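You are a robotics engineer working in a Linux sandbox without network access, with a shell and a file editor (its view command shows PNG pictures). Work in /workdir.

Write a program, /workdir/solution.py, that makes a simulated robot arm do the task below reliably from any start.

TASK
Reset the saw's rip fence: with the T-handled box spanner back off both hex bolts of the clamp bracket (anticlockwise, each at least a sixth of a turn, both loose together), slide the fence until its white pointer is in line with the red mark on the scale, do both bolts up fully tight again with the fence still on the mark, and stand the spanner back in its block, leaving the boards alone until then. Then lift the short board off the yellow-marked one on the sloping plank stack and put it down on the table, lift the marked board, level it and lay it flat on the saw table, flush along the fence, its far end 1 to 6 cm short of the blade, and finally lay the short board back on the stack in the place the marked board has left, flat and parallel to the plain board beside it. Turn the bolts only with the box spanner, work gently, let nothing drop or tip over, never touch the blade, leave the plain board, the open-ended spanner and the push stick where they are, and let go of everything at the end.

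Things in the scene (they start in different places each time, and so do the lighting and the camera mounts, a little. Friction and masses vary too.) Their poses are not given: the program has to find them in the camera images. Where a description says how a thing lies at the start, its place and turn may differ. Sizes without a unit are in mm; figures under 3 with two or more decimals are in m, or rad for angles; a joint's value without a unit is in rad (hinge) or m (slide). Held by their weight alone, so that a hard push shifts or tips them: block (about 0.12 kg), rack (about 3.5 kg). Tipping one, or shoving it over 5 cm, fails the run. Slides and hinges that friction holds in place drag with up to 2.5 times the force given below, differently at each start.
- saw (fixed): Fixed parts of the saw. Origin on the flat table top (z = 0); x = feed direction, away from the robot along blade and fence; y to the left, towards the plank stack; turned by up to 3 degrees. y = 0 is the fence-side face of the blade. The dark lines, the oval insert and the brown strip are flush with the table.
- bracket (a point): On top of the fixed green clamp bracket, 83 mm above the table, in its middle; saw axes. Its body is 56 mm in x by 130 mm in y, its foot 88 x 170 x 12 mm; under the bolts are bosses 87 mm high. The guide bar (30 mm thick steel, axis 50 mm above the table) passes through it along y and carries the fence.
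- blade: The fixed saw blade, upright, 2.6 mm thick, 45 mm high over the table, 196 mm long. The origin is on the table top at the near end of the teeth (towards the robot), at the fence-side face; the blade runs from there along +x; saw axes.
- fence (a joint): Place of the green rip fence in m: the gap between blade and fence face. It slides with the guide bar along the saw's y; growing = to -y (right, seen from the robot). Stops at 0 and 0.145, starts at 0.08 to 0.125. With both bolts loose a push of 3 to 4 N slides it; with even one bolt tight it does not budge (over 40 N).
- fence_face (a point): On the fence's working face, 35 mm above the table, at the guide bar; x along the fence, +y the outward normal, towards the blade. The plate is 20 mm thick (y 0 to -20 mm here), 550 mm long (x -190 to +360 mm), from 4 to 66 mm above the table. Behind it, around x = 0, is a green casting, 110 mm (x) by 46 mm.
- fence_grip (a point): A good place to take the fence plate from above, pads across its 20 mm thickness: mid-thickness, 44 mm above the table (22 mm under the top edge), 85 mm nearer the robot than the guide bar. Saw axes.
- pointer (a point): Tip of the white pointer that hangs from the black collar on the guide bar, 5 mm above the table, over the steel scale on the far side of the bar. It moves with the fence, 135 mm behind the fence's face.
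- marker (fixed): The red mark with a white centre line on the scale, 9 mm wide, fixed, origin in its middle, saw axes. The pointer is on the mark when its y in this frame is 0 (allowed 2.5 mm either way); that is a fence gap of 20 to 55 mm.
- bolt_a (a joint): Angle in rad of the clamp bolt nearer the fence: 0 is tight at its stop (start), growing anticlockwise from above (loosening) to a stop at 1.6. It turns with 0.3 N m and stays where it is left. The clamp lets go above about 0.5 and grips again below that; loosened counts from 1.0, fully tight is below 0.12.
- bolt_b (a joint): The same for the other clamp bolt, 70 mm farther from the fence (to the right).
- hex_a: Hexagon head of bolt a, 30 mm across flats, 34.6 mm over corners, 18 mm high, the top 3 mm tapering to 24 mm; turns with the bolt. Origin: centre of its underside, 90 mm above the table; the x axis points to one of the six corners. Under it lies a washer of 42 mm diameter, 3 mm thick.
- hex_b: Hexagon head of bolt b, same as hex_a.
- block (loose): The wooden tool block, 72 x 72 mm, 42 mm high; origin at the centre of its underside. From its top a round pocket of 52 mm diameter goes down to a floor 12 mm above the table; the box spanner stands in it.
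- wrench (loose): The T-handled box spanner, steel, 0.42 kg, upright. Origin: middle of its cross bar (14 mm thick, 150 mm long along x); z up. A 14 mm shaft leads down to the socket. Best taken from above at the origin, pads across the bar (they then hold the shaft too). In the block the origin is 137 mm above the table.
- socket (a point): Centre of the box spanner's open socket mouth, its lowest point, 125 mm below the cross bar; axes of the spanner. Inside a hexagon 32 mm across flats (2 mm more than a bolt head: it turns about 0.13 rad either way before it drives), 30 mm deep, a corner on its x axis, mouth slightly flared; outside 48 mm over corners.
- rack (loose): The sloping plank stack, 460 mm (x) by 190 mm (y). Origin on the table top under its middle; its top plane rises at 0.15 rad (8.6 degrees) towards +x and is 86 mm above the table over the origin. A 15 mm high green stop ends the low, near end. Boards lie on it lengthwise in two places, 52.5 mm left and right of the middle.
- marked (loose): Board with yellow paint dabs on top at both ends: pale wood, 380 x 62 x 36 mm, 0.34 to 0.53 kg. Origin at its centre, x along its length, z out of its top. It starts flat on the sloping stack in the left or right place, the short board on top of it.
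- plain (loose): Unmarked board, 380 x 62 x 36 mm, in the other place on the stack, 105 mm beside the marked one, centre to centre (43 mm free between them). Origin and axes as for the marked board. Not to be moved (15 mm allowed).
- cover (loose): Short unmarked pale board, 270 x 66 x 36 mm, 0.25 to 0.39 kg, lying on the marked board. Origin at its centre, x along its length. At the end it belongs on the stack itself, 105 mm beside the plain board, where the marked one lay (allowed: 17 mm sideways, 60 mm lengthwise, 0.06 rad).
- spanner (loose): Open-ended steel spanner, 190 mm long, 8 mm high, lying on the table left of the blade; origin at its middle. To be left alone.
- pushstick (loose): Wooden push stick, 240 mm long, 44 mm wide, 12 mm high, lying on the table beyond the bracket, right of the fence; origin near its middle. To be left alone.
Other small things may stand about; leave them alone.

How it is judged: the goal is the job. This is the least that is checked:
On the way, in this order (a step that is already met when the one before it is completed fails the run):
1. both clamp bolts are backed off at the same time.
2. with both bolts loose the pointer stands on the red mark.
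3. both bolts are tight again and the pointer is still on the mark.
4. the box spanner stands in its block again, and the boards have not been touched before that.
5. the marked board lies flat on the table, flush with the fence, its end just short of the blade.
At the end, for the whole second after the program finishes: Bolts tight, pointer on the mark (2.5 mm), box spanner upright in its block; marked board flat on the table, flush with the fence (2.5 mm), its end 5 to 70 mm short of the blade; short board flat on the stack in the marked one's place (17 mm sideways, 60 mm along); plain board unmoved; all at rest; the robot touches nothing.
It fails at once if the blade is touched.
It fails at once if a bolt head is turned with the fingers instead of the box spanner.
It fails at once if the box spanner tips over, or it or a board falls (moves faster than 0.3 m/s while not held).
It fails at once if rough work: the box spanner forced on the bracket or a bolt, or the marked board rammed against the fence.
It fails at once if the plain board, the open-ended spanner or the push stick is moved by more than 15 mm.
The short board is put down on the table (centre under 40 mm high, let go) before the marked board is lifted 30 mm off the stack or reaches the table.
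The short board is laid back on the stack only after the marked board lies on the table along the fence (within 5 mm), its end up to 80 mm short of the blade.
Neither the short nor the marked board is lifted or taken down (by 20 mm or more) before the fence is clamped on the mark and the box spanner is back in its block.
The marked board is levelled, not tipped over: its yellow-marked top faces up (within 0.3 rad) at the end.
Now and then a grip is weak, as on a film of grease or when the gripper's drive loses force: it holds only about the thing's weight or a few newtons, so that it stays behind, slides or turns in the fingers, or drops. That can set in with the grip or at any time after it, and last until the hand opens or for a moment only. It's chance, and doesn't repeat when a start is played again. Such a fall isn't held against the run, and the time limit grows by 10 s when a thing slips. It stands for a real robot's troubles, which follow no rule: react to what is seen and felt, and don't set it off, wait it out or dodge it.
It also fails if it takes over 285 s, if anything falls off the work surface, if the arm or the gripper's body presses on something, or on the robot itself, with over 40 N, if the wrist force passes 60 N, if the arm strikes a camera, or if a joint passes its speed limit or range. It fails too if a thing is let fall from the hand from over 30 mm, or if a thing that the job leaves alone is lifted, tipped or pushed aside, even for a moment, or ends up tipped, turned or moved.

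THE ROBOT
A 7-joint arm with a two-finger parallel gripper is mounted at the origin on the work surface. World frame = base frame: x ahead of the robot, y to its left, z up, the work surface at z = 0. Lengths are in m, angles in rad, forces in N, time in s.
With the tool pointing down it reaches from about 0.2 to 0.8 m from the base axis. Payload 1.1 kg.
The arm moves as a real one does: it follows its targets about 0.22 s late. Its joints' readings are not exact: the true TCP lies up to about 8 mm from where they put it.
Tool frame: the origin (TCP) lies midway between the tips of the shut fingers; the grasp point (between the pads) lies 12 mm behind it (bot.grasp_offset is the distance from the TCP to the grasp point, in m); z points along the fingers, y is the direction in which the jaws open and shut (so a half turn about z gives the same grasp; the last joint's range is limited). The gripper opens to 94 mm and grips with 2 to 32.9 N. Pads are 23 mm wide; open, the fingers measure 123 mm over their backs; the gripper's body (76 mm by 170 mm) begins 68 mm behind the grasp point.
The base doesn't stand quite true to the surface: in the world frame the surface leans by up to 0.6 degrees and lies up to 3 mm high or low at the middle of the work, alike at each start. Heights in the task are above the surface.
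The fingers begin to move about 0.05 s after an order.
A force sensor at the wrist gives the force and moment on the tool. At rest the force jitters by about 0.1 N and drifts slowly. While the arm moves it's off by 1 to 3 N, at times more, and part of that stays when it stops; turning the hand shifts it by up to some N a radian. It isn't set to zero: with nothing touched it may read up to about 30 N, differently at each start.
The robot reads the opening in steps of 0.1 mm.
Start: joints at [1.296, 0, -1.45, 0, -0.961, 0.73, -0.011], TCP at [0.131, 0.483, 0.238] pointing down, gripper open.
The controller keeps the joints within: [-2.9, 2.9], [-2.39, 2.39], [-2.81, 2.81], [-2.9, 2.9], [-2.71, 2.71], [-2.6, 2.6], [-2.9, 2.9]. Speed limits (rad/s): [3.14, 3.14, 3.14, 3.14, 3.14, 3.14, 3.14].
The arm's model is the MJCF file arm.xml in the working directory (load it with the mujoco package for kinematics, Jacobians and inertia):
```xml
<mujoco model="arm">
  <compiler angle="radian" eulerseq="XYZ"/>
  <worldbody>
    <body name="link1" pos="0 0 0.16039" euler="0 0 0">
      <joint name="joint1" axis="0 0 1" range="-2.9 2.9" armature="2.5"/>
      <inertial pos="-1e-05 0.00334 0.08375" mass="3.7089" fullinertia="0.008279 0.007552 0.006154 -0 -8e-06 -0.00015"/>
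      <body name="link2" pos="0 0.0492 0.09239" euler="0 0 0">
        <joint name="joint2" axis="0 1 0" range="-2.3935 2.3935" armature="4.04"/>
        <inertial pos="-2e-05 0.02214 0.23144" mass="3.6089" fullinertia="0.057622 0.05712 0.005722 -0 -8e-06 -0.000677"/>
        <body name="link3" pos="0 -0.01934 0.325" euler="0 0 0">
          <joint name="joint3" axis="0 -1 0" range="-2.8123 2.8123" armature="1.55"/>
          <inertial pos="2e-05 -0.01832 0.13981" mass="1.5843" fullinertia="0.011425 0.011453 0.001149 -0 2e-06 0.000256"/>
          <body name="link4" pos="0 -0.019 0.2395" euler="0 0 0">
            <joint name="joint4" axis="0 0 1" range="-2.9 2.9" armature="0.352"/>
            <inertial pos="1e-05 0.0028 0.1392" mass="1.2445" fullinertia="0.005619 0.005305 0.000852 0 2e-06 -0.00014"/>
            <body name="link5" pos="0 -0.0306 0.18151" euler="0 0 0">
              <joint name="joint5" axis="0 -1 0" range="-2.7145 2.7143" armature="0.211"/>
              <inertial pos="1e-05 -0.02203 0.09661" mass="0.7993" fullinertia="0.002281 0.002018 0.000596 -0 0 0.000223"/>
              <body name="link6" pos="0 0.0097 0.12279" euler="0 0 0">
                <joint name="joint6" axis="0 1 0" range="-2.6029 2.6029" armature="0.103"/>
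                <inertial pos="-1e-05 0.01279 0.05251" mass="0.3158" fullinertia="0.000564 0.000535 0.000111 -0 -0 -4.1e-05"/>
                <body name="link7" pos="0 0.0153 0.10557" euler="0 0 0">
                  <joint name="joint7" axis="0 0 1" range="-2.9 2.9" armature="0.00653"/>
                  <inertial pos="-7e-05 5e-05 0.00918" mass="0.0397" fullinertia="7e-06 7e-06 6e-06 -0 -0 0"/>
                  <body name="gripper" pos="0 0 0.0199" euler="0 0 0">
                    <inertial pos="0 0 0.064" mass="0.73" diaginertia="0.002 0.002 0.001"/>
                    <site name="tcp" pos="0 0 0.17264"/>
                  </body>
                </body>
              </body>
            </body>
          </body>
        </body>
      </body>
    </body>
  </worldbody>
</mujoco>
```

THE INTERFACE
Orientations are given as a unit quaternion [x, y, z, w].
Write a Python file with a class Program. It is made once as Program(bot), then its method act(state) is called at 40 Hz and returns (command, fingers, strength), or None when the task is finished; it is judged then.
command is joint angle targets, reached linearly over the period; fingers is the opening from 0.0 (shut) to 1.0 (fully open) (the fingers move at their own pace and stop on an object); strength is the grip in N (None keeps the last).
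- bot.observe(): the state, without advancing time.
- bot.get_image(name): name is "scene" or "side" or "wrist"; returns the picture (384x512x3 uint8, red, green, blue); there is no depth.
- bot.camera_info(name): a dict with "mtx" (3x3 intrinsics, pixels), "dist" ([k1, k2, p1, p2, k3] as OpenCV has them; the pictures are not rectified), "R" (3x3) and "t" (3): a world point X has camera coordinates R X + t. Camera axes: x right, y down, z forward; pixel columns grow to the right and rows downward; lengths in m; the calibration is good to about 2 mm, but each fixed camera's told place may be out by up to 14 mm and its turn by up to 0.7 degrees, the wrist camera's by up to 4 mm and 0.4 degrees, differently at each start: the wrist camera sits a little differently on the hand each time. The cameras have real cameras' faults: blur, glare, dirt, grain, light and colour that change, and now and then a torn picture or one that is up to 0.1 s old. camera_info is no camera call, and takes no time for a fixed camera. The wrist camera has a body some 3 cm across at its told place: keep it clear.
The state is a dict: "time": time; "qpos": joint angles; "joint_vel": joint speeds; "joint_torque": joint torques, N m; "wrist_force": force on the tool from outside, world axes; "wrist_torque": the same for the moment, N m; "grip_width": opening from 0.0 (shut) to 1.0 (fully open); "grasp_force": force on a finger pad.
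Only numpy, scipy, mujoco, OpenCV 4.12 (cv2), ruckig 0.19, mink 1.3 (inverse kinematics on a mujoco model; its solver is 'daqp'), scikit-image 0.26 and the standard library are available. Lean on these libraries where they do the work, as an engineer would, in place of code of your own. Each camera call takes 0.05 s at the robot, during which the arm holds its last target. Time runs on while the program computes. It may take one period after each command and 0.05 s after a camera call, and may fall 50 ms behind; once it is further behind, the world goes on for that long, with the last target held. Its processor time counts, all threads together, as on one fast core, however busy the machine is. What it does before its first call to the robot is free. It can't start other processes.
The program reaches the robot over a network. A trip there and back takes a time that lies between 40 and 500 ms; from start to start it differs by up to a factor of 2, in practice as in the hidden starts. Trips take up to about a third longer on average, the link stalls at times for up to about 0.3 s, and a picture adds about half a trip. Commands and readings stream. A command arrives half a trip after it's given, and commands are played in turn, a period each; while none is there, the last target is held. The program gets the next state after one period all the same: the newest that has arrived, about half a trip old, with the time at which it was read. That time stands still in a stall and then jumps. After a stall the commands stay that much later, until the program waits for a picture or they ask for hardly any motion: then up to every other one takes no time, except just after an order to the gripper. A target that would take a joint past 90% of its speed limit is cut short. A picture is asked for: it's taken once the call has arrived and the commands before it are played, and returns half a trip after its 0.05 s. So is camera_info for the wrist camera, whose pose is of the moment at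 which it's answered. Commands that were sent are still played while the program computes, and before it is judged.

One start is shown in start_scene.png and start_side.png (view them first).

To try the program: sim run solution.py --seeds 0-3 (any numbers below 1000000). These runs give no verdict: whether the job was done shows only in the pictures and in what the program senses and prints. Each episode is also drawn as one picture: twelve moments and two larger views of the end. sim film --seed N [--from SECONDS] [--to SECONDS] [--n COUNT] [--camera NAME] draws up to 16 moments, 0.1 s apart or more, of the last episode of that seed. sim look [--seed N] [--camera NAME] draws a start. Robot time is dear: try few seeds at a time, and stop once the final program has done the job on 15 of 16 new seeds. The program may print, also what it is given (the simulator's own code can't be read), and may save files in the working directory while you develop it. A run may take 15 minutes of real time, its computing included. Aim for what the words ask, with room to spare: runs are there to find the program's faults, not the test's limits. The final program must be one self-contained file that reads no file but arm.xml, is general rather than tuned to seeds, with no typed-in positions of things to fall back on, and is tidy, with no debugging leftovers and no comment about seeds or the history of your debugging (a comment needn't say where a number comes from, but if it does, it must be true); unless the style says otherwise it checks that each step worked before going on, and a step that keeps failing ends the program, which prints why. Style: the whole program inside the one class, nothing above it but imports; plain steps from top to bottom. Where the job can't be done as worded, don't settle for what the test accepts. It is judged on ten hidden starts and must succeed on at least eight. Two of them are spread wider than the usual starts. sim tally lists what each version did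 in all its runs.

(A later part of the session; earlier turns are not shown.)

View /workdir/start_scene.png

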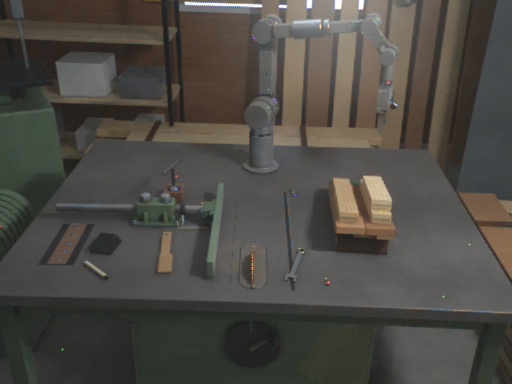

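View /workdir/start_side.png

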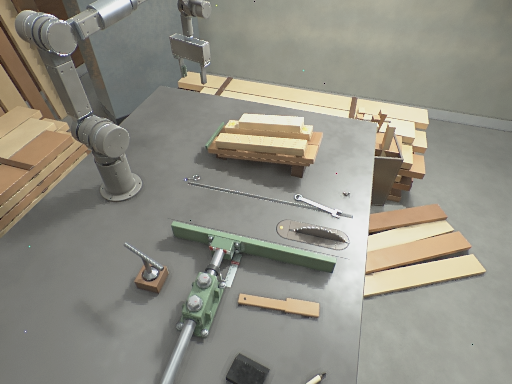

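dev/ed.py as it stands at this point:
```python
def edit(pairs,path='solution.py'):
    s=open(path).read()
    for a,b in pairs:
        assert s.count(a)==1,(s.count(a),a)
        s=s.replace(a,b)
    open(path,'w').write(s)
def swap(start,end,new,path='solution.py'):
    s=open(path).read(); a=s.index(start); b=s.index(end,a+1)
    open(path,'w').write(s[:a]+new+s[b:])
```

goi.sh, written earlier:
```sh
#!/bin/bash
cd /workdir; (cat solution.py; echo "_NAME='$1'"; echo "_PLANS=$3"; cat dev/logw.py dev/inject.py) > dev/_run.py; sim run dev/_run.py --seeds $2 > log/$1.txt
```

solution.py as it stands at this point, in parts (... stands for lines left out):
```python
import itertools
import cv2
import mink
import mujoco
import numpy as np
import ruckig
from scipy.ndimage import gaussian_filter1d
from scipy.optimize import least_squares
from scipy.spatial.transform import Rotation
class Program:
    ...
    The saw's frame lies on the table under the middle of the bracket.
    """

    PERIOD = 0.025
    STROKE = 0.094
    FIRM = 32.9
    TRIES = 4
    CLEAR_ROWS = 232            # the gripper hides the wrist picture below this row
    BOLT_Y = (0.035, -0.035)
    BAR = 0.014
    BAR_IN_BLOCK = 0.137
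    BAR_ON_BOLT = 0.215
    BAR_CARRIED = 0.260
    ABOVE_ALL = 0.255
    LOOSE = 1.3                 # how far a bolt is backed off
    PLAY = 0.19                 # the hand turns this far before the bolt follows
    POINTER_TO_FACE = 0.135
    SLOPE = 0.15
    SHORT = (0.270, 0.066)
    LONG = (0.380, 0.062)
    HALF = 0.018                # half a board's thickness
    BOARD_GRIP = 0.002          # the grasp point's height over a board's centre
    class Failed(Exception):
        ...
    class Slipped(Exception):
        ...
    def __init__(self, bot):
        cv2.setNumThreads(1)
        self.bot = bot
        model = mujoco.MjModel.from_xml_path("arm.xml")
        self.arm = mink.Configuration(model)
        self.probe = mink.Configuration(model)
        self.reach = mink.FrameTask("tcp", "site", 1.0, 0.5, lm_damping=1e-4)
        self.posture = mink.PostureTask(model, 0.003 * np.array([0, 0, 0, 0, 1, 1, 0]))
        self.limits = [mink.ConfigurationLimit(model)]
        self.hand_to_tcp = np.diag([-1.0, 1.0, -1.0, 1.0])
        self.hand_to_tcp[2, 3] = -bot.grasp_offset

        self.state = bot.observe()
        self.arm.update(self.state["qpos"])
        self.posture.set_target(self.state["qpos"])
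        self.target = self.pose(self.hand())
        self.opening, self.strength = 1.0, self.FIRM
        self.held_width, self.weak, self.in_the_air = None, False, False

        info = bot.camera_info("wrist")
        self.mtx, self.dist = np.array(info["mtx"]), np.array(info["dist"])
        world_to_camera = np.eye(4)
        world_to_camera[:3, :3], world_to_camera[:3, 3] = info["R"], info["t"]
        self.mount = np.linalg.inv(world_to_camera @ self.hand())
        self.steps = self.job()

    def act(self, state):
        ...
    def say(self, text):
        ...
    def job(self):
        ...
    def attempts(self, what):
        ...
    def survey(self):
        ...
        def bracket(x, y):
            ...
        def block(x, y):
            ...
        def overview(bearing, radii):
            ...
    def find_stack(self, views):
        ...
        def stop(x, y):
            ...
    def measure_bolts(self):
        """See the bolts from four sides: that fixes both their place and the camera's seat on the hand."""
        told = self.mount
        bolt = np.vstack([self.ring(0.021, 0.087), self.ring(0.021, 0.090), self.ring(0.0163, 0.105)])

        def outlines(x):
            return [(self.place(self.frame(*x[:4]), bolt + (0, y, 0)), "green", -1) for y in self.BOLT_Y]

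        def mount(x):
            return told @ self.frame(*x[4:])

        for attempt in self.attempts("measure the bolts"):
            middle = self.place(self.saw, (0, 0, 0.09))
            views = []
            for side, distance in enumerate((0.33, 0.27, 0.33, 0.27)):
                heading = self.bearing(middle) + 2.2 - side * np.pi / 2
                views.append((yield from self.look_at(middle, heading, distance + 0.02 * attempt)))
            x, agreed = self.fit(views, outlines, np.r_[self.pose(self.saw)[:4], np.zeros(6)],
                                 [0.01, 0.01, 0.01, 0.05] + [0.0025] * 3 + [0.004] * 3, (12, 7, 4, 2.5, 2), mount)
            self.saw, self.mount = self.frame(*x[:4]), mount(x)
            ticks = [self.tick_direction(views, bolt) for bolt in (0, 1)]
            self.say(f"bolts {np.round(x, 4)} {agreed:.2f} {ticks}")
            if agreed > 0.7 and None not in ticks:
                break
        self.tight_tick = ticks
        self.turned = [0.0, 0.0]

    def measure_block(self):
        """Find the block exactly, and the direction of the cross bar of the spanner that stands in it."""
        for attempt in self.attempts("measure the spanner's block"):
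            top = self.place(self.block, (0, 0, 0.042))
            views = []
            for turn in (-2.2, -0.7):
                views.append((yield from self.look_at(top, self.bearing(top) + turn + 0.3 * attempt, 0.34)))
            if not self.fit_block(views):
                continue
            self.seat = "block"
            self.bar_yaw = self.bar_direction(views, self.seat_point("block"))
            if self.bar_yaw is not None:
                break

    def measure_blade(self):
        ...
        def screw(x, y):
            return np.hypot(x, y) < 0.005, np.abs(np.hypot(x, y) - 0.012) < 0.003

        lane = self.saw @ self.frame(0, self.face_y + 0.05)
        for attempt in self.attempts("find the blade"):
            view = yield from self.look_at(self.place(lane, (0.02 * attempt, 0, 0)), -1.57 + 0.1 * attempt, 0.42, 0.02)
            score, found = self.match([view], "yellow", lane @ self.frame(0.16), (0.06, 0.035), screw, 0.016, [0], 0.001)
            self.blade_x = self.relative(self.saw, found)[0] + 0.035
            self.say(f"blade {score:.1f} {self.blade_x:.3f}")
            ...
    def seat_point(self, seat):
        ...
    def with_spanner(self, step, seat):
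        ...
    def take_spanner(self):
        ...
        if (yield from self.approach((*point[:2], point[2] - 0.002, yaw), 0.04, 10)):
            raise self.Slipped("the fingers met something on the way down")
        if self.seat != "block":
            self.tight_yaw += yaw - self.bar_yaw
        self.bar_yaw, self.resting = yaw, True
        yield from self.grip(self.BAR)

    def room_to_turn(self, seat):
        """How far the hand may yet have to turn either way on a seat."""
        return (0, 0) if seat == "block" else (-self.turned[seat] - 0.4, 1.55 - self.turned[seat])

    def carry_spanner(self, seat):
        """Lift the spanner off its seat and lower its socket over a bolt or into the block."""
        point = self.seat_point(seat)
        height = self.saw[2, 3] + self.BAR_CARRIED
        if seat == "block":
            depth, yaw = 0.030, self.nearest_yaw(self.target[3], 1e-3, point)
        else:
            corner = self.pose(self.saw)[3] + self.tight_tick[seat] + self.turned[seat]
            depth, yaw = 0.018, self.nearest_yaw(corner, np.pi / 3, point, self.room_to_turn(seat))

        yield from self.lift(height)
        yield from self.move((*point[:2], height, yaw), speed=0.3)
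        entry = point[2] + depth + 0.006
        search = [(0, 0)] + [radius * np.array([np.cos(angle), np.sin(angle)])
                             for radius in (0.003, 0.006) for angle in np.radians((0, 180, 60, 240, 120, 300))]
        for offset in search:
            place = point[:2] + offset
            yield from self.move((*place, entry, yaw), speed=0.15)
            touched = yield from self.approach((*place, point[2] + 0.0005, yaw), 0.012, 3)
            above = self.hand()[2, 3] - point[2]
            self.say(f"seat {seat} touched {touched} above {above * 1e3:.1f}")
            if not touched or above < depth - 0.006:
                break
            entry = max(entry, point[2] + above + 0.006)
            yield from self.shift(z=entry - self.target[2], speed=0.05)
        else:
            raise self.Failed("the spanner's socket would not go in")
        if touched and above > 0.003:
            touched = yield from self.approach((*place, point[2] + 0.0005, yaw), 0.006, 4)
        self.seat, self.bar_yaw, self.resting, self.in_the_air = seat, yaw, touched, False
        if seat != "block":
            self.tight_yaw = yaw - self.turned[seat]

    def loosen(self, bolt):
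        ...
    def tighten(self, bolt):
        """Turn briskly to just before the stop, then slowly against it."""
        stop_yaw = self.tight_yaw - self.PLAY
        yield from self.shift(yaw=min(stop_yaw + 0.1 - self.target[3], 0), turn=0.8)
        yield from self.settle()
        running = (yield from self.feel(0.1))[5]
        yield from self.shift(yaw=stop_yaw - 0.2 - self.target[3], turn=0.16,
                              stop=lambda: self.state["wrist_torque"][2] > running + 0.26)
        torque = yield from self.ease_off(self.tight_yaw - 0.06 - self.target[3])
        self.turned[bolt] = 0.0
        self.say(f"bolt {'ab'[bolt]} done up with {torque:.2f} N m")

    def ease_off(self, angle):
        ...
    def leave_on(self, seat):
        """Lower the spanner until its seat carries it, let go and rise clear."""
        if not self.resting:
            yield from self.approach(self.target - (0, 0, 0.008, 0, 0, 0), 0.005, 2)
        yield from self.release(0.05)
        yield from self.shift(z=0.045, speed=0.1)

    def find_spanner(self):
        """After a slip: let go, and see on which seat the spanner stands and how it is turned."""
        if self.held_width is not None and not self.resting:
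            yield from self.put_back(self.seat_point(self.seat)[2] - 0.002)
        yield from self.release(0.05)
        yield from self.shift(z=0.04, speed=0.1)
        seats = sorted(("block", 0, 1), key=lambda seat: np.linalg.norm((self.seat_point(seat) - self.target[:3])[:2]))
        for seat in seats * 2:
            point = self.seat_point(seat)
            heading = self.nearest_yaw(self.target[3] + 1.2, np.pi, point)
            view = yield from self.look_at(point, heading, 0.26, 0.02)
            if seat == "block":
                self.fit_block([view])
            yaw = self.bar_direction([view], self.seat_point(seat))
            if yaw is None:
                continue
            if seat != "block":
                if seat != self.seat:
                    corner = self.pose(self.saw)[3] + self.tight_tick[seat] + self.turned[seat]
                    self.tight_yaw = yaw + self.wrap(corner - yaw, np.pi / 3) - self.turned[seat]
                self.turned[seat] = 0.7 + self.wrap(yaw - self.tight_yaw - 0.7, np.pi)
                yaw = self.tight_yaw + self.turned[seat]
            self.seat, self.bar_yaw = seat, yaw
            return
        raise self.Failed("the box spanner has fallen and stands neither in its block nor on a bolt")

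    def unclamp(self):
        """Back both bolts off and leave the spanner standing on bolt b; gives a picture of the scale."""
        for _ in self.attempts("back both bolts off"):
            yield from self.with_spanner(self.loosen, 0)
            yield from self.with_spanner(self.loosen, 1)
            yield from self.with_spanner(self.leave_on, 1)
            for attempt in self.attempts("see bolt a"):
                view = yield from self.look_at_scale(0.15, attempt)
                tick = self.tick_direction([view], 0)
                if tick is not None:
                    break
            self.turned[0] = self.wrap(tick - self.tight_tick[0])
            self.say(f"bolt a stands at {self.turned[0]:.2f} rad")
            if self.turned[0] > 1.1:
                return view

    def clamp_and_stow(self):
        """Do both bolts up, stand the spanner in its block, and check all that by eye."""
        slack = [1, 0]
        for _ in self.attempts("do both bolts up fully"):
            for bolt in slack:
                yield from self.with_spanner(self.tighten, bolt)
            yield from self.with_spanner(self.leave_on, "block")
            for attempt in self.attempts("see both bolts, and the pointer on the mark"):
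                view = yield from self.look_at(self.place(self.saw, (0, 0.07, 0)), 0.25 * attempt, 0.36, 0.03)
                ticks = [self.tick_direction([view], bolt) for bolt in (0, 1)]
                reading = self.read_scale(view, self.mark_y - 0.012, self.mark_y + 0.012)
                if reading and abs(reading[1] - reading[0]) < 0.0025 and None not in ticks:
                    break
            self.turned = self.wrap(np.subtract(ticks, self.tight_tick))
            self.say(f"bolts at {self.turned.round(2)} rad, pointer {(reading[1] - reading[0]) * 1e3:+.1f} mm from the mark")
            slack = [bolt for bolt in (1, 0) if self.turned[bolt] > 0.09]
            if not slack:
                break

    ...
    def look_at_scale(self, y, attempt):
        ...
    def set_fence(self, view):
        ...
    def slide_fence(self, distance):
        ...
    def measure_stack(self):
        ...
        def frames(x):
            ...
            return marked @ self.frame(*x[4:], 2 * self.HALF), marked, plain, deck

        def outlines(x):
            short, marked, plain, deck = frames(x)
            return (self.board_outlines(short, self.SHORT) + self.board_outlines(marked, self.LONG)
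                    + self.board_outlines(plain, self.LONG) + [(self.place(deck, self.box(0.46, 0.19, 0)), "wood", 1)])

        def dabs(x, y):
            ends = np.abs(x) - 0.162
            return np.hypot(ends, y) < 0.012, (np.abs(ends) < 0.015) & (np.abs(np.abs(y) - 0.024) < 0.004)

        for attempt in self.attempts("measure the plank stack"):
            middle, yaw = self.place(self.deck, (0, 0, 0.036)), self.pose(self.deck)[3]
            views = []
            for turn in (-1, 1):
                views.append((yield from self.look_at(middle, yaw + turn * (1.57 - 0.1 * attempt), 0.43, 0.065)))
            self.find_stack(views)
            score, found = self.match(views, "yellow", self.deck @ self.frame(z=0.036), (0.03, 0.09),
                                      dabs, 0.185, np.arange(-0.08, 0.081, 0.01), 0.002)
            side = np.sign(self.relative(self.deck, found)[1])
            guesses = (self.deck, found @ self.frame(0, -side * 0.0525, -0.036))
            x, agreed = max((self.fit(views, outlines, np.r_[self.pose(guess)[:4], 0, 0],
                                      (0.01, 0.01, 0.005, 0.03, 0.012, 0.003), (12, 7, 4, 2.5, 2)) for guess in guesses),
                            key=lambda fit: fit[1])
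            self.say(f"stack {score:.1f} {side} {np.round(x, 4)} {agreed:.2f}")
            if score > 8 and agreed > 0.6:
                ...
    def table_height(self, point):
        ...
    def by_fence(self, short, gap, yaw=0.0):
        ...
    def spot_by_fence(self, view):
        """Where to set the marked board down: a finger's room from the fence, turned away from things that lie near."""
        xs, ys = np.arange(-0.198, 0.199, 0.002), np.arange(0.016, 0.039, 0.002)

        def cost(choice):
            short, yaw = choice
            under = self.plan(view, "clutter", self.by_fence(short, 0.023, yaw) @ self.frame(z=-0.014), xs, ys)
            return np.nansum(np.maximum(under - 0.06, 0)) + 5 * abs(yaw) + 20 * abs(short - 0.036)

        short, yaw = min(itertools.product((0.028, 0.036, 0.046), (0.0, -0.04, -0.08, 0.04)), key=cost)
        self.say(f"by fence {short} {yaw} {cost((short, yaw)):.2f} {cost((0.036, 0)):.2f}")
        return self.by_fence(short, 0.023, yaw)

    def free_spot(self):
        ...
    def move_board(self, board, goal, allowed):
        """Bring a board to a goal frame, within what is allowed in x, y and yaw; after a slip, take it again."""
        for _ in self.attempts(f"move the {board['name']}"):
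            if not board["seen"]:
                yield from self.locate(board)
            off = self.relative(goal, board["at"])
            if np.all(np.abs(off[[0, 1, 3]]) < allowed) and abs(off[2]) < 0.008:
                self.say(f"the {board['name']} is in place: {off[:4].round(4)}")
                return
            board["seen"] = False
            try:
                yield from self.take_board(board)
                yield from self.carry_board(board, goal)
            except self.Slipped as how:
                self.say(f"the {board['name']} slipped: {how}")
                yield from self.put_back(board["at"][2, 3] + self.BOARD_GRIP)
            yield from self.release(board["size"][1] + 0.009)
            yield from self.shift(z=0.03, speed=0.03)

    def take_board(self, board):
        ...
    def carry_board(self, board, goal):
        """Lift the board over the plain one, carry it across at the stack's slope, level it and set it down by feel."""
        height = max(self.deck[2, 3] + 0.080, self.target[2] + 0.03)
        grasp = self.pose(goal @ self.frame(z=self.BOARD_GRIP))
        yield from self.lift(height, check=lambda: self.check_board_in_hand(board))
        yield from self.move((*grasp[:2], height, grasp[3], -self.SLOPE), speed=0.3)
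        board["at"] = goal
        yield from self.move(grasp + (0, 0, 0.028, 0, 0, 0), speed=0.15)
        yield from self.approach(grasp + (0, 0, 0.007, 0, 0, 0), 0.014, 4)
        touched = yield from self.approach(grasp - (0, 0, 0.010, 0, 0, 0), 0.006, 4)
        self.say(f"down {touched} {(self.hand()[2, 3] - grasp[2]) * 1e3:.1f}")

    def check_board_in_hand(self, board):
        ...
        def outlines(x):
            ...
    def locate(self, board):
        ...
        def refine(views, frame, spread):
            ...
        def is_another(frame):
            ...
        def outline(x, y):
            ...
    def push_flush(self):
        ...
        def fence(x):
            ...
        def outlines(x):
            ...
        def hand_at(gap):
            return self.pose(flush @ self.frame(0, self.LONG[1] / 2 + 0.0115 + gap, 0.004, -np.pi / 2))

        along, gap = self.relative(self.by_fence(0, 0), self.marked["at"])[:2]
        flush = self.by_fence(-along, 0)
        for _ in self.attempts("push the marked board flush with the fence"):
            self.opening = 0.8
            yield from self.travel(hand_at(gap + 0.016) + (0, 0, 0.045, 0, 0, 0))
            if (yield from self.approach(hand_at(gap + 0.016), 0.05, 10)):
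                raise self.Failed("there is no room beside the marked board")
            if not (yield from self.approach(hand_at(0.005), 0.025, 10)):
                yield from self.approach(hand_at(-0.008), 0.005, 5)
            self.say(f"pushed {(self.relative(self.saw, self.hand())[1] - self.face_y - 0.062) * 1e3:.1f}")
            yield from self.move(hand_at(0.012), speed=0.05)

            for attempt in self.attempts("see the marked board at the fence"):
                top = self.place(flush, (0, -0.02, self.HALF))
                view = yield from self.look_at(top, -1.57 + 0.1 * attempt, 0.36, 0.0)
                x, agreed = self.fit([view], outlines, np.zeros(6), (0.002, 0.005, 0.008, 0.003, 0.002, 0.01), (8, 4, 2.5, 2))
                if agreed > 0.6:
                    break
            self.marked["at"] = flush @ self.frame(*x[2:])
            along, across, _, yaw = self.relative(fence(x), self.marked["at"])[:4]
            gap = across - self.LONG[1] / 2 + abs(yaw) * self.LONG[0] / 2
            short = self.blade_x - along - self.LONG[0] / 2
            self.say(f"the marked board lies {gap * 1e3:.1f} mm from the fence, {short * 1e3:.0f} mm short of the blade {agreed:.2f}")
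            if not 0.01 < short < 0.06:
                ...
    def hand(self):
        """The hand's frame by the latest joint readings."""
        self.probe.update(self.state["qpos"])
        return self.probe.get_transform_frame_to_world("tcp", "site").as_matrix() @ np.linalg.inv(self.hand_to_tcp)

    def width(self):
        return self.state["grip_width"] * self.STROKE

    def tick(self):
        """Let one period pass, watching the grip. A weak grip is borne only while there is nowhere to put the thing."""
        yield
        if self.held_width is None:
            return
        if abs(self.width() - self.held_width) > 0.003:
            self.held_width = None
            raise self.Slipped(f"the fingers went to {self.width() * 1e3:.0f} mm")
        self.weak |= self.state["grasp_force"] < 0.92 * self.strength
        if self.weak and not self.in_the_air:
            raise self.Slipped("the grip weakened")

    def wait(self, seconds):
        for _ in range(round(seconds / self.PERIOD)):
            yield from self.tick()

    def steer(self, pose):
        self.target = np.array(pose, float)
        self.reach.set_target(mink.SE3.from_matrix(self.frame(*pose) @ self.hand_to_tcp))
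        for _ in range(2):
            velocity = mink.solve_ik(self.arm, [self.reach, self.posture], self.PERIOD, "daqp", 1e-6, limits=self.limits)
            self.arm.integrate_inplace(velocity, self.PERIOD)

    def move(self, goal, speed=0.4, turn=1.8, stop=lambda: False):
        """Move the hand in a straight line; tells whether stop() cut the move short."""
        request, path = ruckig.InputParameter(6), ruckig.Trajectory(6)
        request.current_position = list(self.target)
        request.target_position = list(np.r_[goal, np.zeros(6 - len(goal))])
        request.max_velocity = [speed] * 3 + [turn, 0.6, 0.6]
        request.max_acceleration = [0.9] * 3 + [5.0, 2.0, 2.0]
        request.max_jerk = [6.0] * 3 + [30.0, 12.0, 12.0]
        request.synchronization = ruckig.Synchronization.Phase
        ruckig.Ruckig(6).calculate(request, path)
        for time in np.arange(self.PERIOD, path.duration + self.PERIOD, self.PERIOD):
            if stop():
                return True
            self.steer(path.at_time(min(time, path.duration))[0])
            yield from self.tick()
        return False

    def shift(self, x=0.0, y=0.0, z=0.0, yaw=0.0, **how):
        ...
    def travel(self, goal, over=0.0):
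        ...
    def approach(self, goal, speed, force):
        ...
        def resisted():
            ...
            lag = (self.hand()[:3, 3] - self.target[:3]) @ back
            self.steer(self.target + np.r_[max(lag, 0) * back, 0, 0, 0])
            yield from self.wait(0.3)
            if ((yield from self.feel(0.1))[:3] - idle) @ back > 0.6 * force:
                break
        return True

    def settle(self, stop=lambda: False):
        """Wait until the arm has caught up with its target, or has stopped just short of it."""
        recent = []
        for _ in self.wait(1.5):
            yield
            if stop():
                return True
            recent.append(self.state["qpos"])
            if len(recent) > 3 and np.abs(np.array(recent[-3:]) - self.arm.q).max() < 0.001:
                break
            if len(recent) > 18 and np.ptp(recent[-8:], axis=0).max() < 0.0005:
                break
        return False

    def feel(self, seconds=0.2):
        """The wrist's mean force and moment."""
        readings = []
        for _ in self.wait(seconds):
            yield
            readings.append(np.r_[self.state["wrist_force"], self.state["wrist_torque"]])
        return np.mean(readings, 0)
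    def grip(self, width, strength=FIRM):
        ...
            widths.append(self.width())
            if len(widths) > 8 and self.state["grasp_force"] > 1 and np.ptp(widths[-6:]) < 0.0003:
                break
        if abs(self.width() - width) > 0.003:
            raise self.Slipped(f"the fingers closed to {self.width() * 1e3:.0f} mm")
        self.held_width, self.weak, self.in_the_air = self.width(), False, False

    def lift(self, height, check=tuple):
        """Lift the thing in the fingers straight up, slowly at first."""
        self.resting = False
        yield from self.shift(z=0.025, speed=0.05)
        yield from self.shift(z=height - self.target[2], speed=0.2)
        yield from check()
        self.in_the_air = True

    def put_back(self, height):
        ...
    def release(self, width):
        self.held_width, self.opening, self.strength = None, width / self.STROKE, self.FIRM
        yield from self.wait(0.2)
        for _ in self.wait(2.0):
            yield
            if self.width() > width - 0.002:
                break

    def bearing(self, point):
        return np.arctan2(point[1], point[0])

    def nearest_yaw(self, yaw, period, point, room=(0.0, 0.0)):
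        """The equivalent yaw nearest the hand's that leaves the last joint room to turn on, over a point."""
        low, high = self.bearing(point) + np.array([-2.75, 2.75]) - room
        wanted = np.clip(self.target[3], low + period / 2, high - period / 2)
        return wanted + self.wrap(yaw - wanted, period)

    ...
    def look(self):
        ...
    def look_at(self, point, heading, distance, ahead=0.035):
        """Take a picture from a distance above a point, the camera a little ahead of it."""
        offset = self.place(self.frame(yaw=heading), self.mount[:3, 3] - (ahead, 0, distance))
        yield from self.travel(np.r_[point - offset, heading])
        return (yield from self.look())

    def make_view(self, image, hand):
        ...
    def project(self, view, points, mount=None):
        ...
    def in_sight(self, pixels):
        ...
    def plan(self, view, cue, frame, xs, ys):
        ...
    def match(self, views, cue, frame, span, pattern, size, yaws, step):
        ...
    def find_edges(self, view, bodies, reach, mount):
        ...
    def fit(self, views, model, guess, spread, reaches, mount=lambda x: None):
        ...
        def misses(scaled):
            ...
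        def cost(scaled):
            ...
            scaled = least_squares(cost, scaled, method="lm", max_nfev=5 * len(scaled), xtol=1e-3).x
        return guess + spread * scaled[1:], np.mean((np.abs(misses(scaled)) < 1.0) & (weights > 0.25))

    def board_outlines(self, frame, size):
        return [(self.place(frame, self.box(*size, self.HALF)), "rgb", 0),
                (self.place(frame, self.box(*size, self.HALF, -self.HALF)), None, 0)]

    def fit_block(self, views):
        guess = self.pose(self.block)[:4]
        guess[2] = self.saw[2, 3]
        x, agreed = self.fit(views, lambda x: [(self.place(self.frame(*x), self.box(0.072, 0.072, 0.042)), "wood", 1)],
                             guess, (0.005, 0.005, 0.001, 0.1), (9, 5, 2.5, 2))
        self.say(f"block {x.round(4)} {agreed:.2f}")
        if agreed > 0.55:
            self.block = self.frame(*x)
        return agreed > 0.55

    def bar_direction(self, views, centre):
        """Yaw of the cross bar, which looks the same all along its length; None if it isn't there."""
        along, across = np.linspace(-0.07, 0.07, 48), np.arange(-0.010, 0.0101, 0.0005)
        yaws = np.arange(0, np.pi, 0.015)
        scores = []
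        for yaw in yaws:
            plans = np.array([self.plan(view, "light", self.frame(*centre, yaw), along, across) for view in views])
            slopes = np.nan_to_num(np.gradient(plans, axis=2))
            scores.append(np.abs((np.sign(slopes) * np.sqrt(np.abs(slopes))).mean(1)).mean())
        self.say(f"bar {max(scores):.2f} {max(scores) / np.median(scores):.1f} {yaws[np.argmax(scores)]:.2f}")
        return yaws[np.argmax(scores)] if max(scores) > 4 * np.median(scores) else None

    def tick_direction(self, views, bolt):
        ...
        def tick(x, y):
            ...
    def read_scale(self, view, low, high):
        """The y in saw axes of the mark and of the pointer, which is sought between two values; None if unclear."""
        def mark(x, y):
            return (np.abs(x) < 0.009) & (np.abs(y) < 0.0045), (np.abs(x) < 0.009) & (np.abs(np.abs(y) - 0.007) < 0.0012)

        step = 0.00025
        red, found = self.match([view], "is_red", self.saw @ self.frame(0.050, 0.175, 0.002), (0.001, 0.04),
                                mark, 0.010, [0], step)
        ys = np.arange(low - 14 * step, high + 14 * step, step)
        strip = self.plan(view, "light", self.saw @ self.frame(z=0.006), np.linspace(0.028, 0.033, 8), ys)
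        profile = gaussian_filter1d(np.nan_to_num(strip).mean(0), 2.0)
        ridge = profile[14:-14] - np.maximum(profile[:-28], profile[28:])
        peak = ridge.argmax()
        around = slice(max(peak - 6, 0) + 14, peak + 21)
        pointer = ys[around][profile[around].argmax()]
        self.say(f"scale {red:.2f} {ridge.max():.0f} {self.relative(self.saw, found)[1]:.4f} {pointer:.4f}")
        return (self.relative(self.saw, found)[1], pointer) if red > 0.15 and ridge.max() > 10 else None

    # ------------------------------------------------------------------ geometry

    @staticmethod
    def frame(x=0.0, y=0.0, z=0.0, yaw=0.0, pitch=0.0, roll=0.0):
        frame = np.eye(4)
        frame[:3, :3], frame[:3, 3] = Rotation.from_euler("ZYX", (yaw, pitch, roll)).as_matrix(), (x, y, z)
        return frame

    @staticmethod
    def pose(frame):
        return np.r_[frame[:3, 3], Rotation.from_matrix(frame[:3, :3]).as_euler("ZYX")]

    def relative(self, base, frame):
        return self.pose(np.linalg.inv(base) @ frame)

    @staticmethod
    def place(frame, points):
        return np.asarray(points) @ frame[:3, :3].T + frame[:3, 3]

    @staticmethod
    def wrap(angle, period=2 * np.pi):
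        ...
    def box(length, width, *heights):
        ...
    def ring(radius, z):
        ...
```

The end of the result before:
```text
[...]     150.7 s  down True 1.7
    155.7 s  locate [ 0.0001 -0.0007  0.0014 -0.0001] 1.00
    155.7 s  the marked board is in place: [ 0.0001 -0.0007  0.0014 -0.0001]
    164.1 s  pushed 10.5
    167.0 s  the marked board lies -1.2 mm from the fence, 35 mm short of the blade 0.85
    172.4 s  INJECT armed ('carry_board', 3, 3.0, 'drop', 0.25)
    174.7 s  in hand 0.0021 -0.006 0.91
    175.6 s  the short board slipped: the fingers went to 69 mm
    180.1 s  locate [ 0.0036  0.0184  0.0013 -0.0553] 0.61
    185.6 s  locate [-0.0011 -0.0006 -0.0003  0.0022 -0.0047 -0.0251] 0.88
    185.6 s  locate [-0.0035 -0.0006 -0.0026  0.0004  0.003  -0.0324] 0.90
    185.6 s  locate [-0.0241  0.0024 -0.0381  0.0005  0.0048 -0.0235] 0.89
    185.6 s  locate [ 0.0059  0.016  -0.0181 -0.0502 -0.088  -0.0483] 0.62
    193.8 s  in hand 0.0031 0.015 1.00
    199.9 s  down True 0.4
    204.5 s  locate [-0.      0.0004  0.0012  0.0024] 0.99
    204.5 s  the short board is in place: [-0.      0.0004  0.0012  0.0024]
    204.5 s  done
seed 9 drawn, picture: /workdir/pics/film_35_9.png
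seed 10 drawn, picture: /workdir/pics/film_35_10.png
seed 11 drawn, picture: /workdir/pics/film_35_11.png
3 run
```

```bash
cd /workdir; python - <<'E'
import sys,re; sys.path.insert(0,'dev')
from ed import *
s=open('solution.py').read()
# drop the development prints
for key in ['f"survey ','f"stop ','f"bolts {np.round','f"blade {score','f"seat {seat}','f"stack {score','f"by fence','f"spot ','f"down ','f"in hand','f"locate ','f"pushed ','f"block {x','f"bar {max','f"scale {red']:
    s,n=re.subn(r'^ *self\.say\('+re.escape(key)+r'.*\n','',s,flags=re.M); assert n==1,key
s=s.replace('self.tick()','self.next_period()').replace('def tick(self):','def next_period(self):')
open('solution.py','w').write(s)
swap("    def settle(","    def feel(",'''    def settle(self, stop=lambda: False):
        """Wait until the arm has caught up with its target, or has come to rest short of it."""
        readings = {}
        for _ in self.wait(2.0):
            yield
            if stop():
                return True
            readings[self.state["time"]] = self.state["qpos"]
            recent = np.array(list(readings.values()))
            if len(recent) > 3 and np.abs(recent[-3:] - self.arm.q).max() < 0.001:
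                break
            if len(recent) > 20 and np.ptp(recent[-8:], axis=0).max() < 0.0005:
                break
        return False

''')
swap("    def find_spanner(","    def unclamp(",'''    def spanner_yaw_on(self, seat):
        """Look whether the spanner stands on a seat; gives its cross bar's yaw, or None."""
        for turn in (0.0, 1.2):
            point = self.seat_point(seat)
            view = yield from self.look_at(point, self.nearest_yaw(self.target[3] + turn, np.pi, point), 0.26, 0.02)
            if seat == "block":
                self.fit_block([view])
            yaw = self.bar_direction([view], self.seat_point(seat))
            if yaw is not None:
                return yaw
        return None

    def find_spanner(self):
        """After a slip: let go, and see on which seat the spanner stands and how it is turned."""
        if not self.resting:
            yield from self.put_back(self.seat_point(self.seat)[2] - 0.002)
        yield from self.release(0.05)
        yield from self.shift(z=0.04, speed=0.1)
        for seat in sorted(("block", 0, 1), key=lambda seat: np.hypot(*(self.seat_point(seat) - self.target[:3])[:2])):
            yaw = yield from self.spanner_yaw_on(seat)
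            if yaw is not None:
                break
        else:
            raise self.Failed("the box spanner has fallen and stands neither in its block nor on a bolt")
        if seat != "block":
            if seat != self.seat:
                self.tight_yaw = yaw + self.wrap(self.corner_yaw(seat) - yaw, np.pi / 3) - self.turned[seat]
            self.turned[seat] = 0.7 + self.wrap(yaw - self.tight_yaw - 0.7, np.pi)
            yaw = self.tight_yaw + self.turned[seat]
        self.seat, self.bar_yaw = seat, yaw

''')
edit([
('''            corner = self.pose(self.saw)[3] + self.tight_tick[seat] + self.turned[seat]
            depth, yaw = 0.018, self.nearest_yaw(corner,''','''            depth, yaw = 0.018, self.nearest_yaw(self.corner_yaw(seat),'''),
("    def room_to_turn(",'''    def corner_yaw(self, bolt):
        return self.pose(self.saw)[3] + self.tight_tick[bolt] + self.turned[bolt]

    def room_to_turn('''),
('''self.nearest_yaw(self.target[3], 1e-3, point)''','''np.clip(self.target[3], *self.yaw_range(point))'''),
("    def bearing(self, point):\n        return np.arctan2(point[1], point[0])\n",'''    @staticmethod
    def bearing(point):
        return np.arctan2(point[1], point[0])

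    def yaw_range(self, point):
        """The yaws that the last joint allows the hand over a point."""
        return self.bearing(point) + np.array([-2.75, 2.75])
'''),
("        low, high = self.bearing(point) + np.array([-2.75, 2.75]) - room","        low, high = self.yaw_range(point) - room"),
('''            yield from self.with_spanner(self.leave_on, "block")
''','''            yield from self.with_spanner(self.leave_on, "block")
            if (yield from self.spanner_yaw_on("block")) is None:
                raise self.Failed("the box spanner does not stand in its block")
'''),
("turn=0.16,","turn=0.11,"),("running + 0.26","running + 0.21"),
("        yield from self.lift(height)\n","        yield from self.lift(height)\n        self.in_the_air = True\n"),
("        yield from self.lift(height, check=lambda: self.check_board_in_hand(board))\n","        yield from self.lift(height)\n        yield from self.check_board_in_hand(board)\n        self.in_the_air = True\n"),
("def lift(self, height, check=tuple)","def lift(self, height)"),
("        yield from check()\n        self.in_the_air = True\n",""),
("        touched = yield from self.approach(grasp - (0, 0, 0.010, 0, 0, 0), 0.006, 4)\n",'''        if not (yield from self.approach(grasp - (0, 0, 0.014, 0, 0, 0), 0.006, 4)):
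            raise self.Failed(f"nothing was felt under the {board['name']}")
'''),
('''        def dabs(x, y):
            ends = np.abs(x) - 0.162
            return np.hypot(ends, y) < 0.012, (np.abs(ends) < 0.015) & (np.abs(np.abs(y) - 0.024) < 0.004)

''',''),
('''            score, found = self.match(views, "yellow", self.deck @ self.frame(z=0.036), (0.03, 0.09),
                                      dabs, 0.185, np.arange(-0.08, 0.081, 0.01), 0.002)
''','''            dabs_seen, found = self.find_dabs(views, self.deck @ self.frame(z=0.036), (0.03, 0.09))
'''),
("if score > 8 and agreed > 0.6:","if dabs_seen and agreed > 0.6:"),
("    def fit_block(self, views):\n",'''    def find_dabs(self, views, plane, span):
        """Whether the marked board's two yellow dabs are seen on a plane, and the frame midway between them."""
        def dabs(x, y):
            ends = np.abs(x) - 0.162
            return np.hypot(ends, y) < 0.012, (np.abs(ends) < 0.015) & (np.abs(np.abs(y) - 0.024) < 0.004)

        score, found = self.match(views, "yellow", plane, span, dabs, 0.185, np.arange(-0.08, 0.081, 0.01), 0.002)
        return score > 8, found

    def fit_block(self, views):
        """Correct the block's frame; tells whether its top was seen well enough for that."""
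'''),
('''            if not 0.01 < short < 0.06:''','''            if not self.find_dabs([view], self.marked["at"] @ self.frame(z=self.HALF), (0.005, 0.005))[0]:
                raise self.Failed("the marked board does not lie yellow side up")
            if not 0.01 < short < 0.06:'''),
(''' mm short of the blade {agreed:.2f}")''',''' mm from the blade")'''),
('''f"the {board['name']} is in place: {off[:4].round(4)}"''','''f"the {board['name']} is in place, {np.hypot(*off[:2]) * 1e3:.0f} mm and {abs(off[3]):.2f} rad off"'''),
("        yield from self.travel(np.r_[point - offset, heading])\n",'''        goal = point - offset
        goal[:2] *= min(1, np.sqrt(self.STRETCH ** 2 - (goal[2] + 0.034) ** 2) / np.hypot(*goal[:2]))
        yield from self.travel(np.r_[goal, heading])
'''),
('the camera a little ahead of it."""','the camera a little ahead of it, as far as reach allows."""'),
("    ABOVE_ALL = 0.255\n","    ABOVE_ALL = 0.255           # at this height the hand clears even the spanner on a bolt\n"),
("    CLEAR_ROWS = 232","    STRETCH = 0.84              # the longest distance asked for between shoulder and wrist\n    CLEAR_ROWS = 232"),
("[mink.ConfigurationLimit(model)]","[mink.ConfigurationLimit(model), mink.VelocityLimit(model, {f\"joint{n}\": 2.7 for n in range(1, 8)})]"),
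('''            velocity = mink.solve_ik(self.arm, [self.reach, self.posture], self.PERIOD, "daqp", 1e-6, limits=self.limits)
            self.arm.integrate_inplace(velocity, self.PERIOD)''','''            velocity = mink.solve_ik(self.arm, self.tasks, self.PERIOD / 2, "daqp", 1e-6, limits=self.limits)
            self.arm.integrate_inplace(velocity, self.PERIOD / 2)'''),
("        self.posture = mink.PostureTask(model, 0.003 * np.array([0, 0, 0, 0, 1, 1, 0]))\n","        posture = mink.PostureTask(model, 0.003 * np.array([0, 0, 0, 0, 1, 1, 0]))\n        self.tasks = [self.reach, posture]\n"),
("self.posture.set_target","posture.set_target"),
("        self.held_width, self.weak, self.in_the_air = None, False, False\n",'''        self.held_width = None                  # None while the fingers hold nothing
        self.weak = False                       # the pad force has sagged during this grip
        self.in_the_air = False                 # the thing held is on its way, with nothing to put it back on
        self.resting = True                     # the thing held is carried by what is under it
        self.seat = "block"                     # where the spanner stands or last stood: "block", or bolt 0 or 1
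        self.turned = [0.0, 0.0]                # how far each bolt is backed off
        self.bar_yaw = None                     # the yaw of the spanner's cross bar
        self.tight_yaw = None                   # the same, were the bolt under it tight
'''),
("        self.tight_tick = ticks\n        self.turned = [0.0, 0.0]\n","        self.tight_tick = ticks\n"),
('''            if not self.fit_block(views):
                continue
            self.seat = "block"
            self.bar_yaw = self.bar_direction(views, self.seat_point("block"))
''','''            if self.fit_block(views):
                self.bar_yaw = self.bar_direction(views, self.seat_point("block"))
'''),
("        bolt = np.vstack([self.ring(0.021, 0.087)","        head = np.vstack([self.ring(0.021, 0.087)"),("bolt + (0, y, 0)","head + (0, y, 0)"),
("        self.reach = mink","        self.tcp_task = mink"),("[self.reach, posture]","[self.tcp_task, posture]"),("self.reach.set_target","self.tcp_task.set_target"),
])
E
awk 'length>120{print FILENAME":"NR": "length}' solution.py
dev/goi.sh g 12-14 "{'5050':[('carry_spanner',1,2.2,'weak',99),('carry_board',1,4.0,'drop',0.25)],'4853':[('carry_spanner',4,1.5,'weak',0.4),('carry_board',2,4.0,'drop',0.25)],'5413':[('slide_fence',1,4.8,'weak',99),('carry_board',2,2.6,'weak',99),('carry_board',1,3.7,'drop',0.25)]}"; cat log/g.txt
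```

```text
solution.py:57: 122
solution.py:135: 122
solution.py:211: 121
solution.py:387: 125
solution.py:464: 121
solution.py:480: 121
solution.py:481: 124
solution.py:525: 125
solution.py:567: 126
solution.py:585: 124
solution.py:632: 126
solution.py:988: 121
seed 12: ran (207.42 s, 1.75 s of it while the program computed)
  peaks (forces smoothed over 0.04 s; joint_speed as a share of its limit): {'wrist_N': 18.26, 'joint_speed': 0.8}
  printed:
    tag 5050
     28.6 s  INJECT armed ('carry_spanner', 1, 2.2, 'weak', 99)
     35.0 s  the box spanner slipped: the grip weakened
     45.4 s  bolt a backed off with 0.34 N m
     56.2 s  bolt b backed off with 0.29 N m
     61.2 s  bolt a stands at 1.28 rad
     61.2 s  pointer -73.5 mm from the mark
     73.1 s  pointer +0.5 mm from the mark
     85.6 s  bolt b done up with 0.67 N m
     98.6 s  bolt a done up with 0.69 N m
    112.9 s  bolts at [-0.04 -0.02] rad, pointer +0.3 mm from the mark
    126.7 s  INJECT armed ('carry_board', 1, 4.0, 'drop', 0.25)
    130.9 s  the short board slipped: the fingers went to 69 mm
    154.3 s  the short board is in place, 0 mm and 0.00 rad off
    176.1 s  the marked board is in place, 1 mm and 0.00 rad off
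    186.9 s  the marked board lies -1.3 mm from the fence, 47 mm from the blade
    206.1 s  the short board is in place, 2 mm and 0.00 rad off
    206.1 s  done
seed 13: ran (123.09 s, 1.22 s of it while the program computed)
  peaks (forces smoothed over 0.04 s; joint_speed as a share of its limit): {'wrist_N': 16.59, 'joint_speed': 0.68}
  printed:
    tag 4853
     39.2 s  bolt a backed off with 0.32 N m
     49.2 s  bolt b backed off with 0.34 N m
     54.6 s  bolt a stands at 1.28 rad
     54.6 s  pointer -57.7 mm from the mark
     65.6 s  pointer +0.5 mm from the mark
     77.2 s  bolt b done up with 0.83 N m
     89.6 s  bolt a done up with 0.75 N m
     89.6 s  INJECT armed ('carry_spanner', 4, 1.5, 'weak', 0.4)
     91.4 s  the box spanner slipped: the fingers went to 9 mm
    100.0 s  the box spanner slipped: the fingers closed to 0 mm
    109.2 s  the box spanner slipped: the fingers closed to 0 mm
    118.3 s  the box spanner slipped: the fingers closed to 0 mm
    121.7 s  STOPPED: could not keep hold of the box spanner
seed 14: ran (207.07 s, 1.97 s of it while the program computed)
  peaks (forces smoothed over 0.04 s; joint_speed as a share of its limit): {'wrist_N': 16.18, 'joint_speed': 0.78}
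  printed:
    tag 5413
     38.8 s  bolt a backed off with 0.32 N m
     49.3 s  bolt b backed off with 0.32 N m
     54.3 s  bolt a stands at 1.28 rad
     54.3 s  pointer -65.0 mm from the mark
     54.3 s  INJECT armed ('slide_fence', 1, 4.8, 'weak', 99)
     59.2 s  the fence slipped: the grip weakened
     62.7 s  pointer -55.0 mm from the mark
     73.4 s  pointer +0.3 mm from the mark
     85.2 s  bolt b done up with 0.82 N m
     98.0 s  bolt a done up with 0.77 N m
    112.5 s  bolts at [ 0.   -0.02] rad, pointer +0.0 mm from the mark
    126.5 s  INJECT armed ('carry_board', 1, 3.7, 'drop', 0.25)
    130.4 s  the short board slipped: the fingers went to 69 mm
    140.4 s  INJECT armed ('carry_board', 2, 2.6, 'weak', 99)
    154.2 s  the short board is in place, 1 mm and 0.00 rad off
    175.5 s  the marked board is in place, 1 mm and 0.00 rad off
    186.3 s  the marked board lies -0.8 mm from the fence, 36 mm from the blade
    205.7 s  the short board is in place, 2 mm and 0.00 rad off
    205.7 s  done
seed 12 drawn, picture: /workdir/pics/film_38_12.png
seed 13 drawn, picture: /workdir/pics/film_38_13.png
seed 14 drawn, picture: /workdir/pics/film_38_14.png
3 run
```

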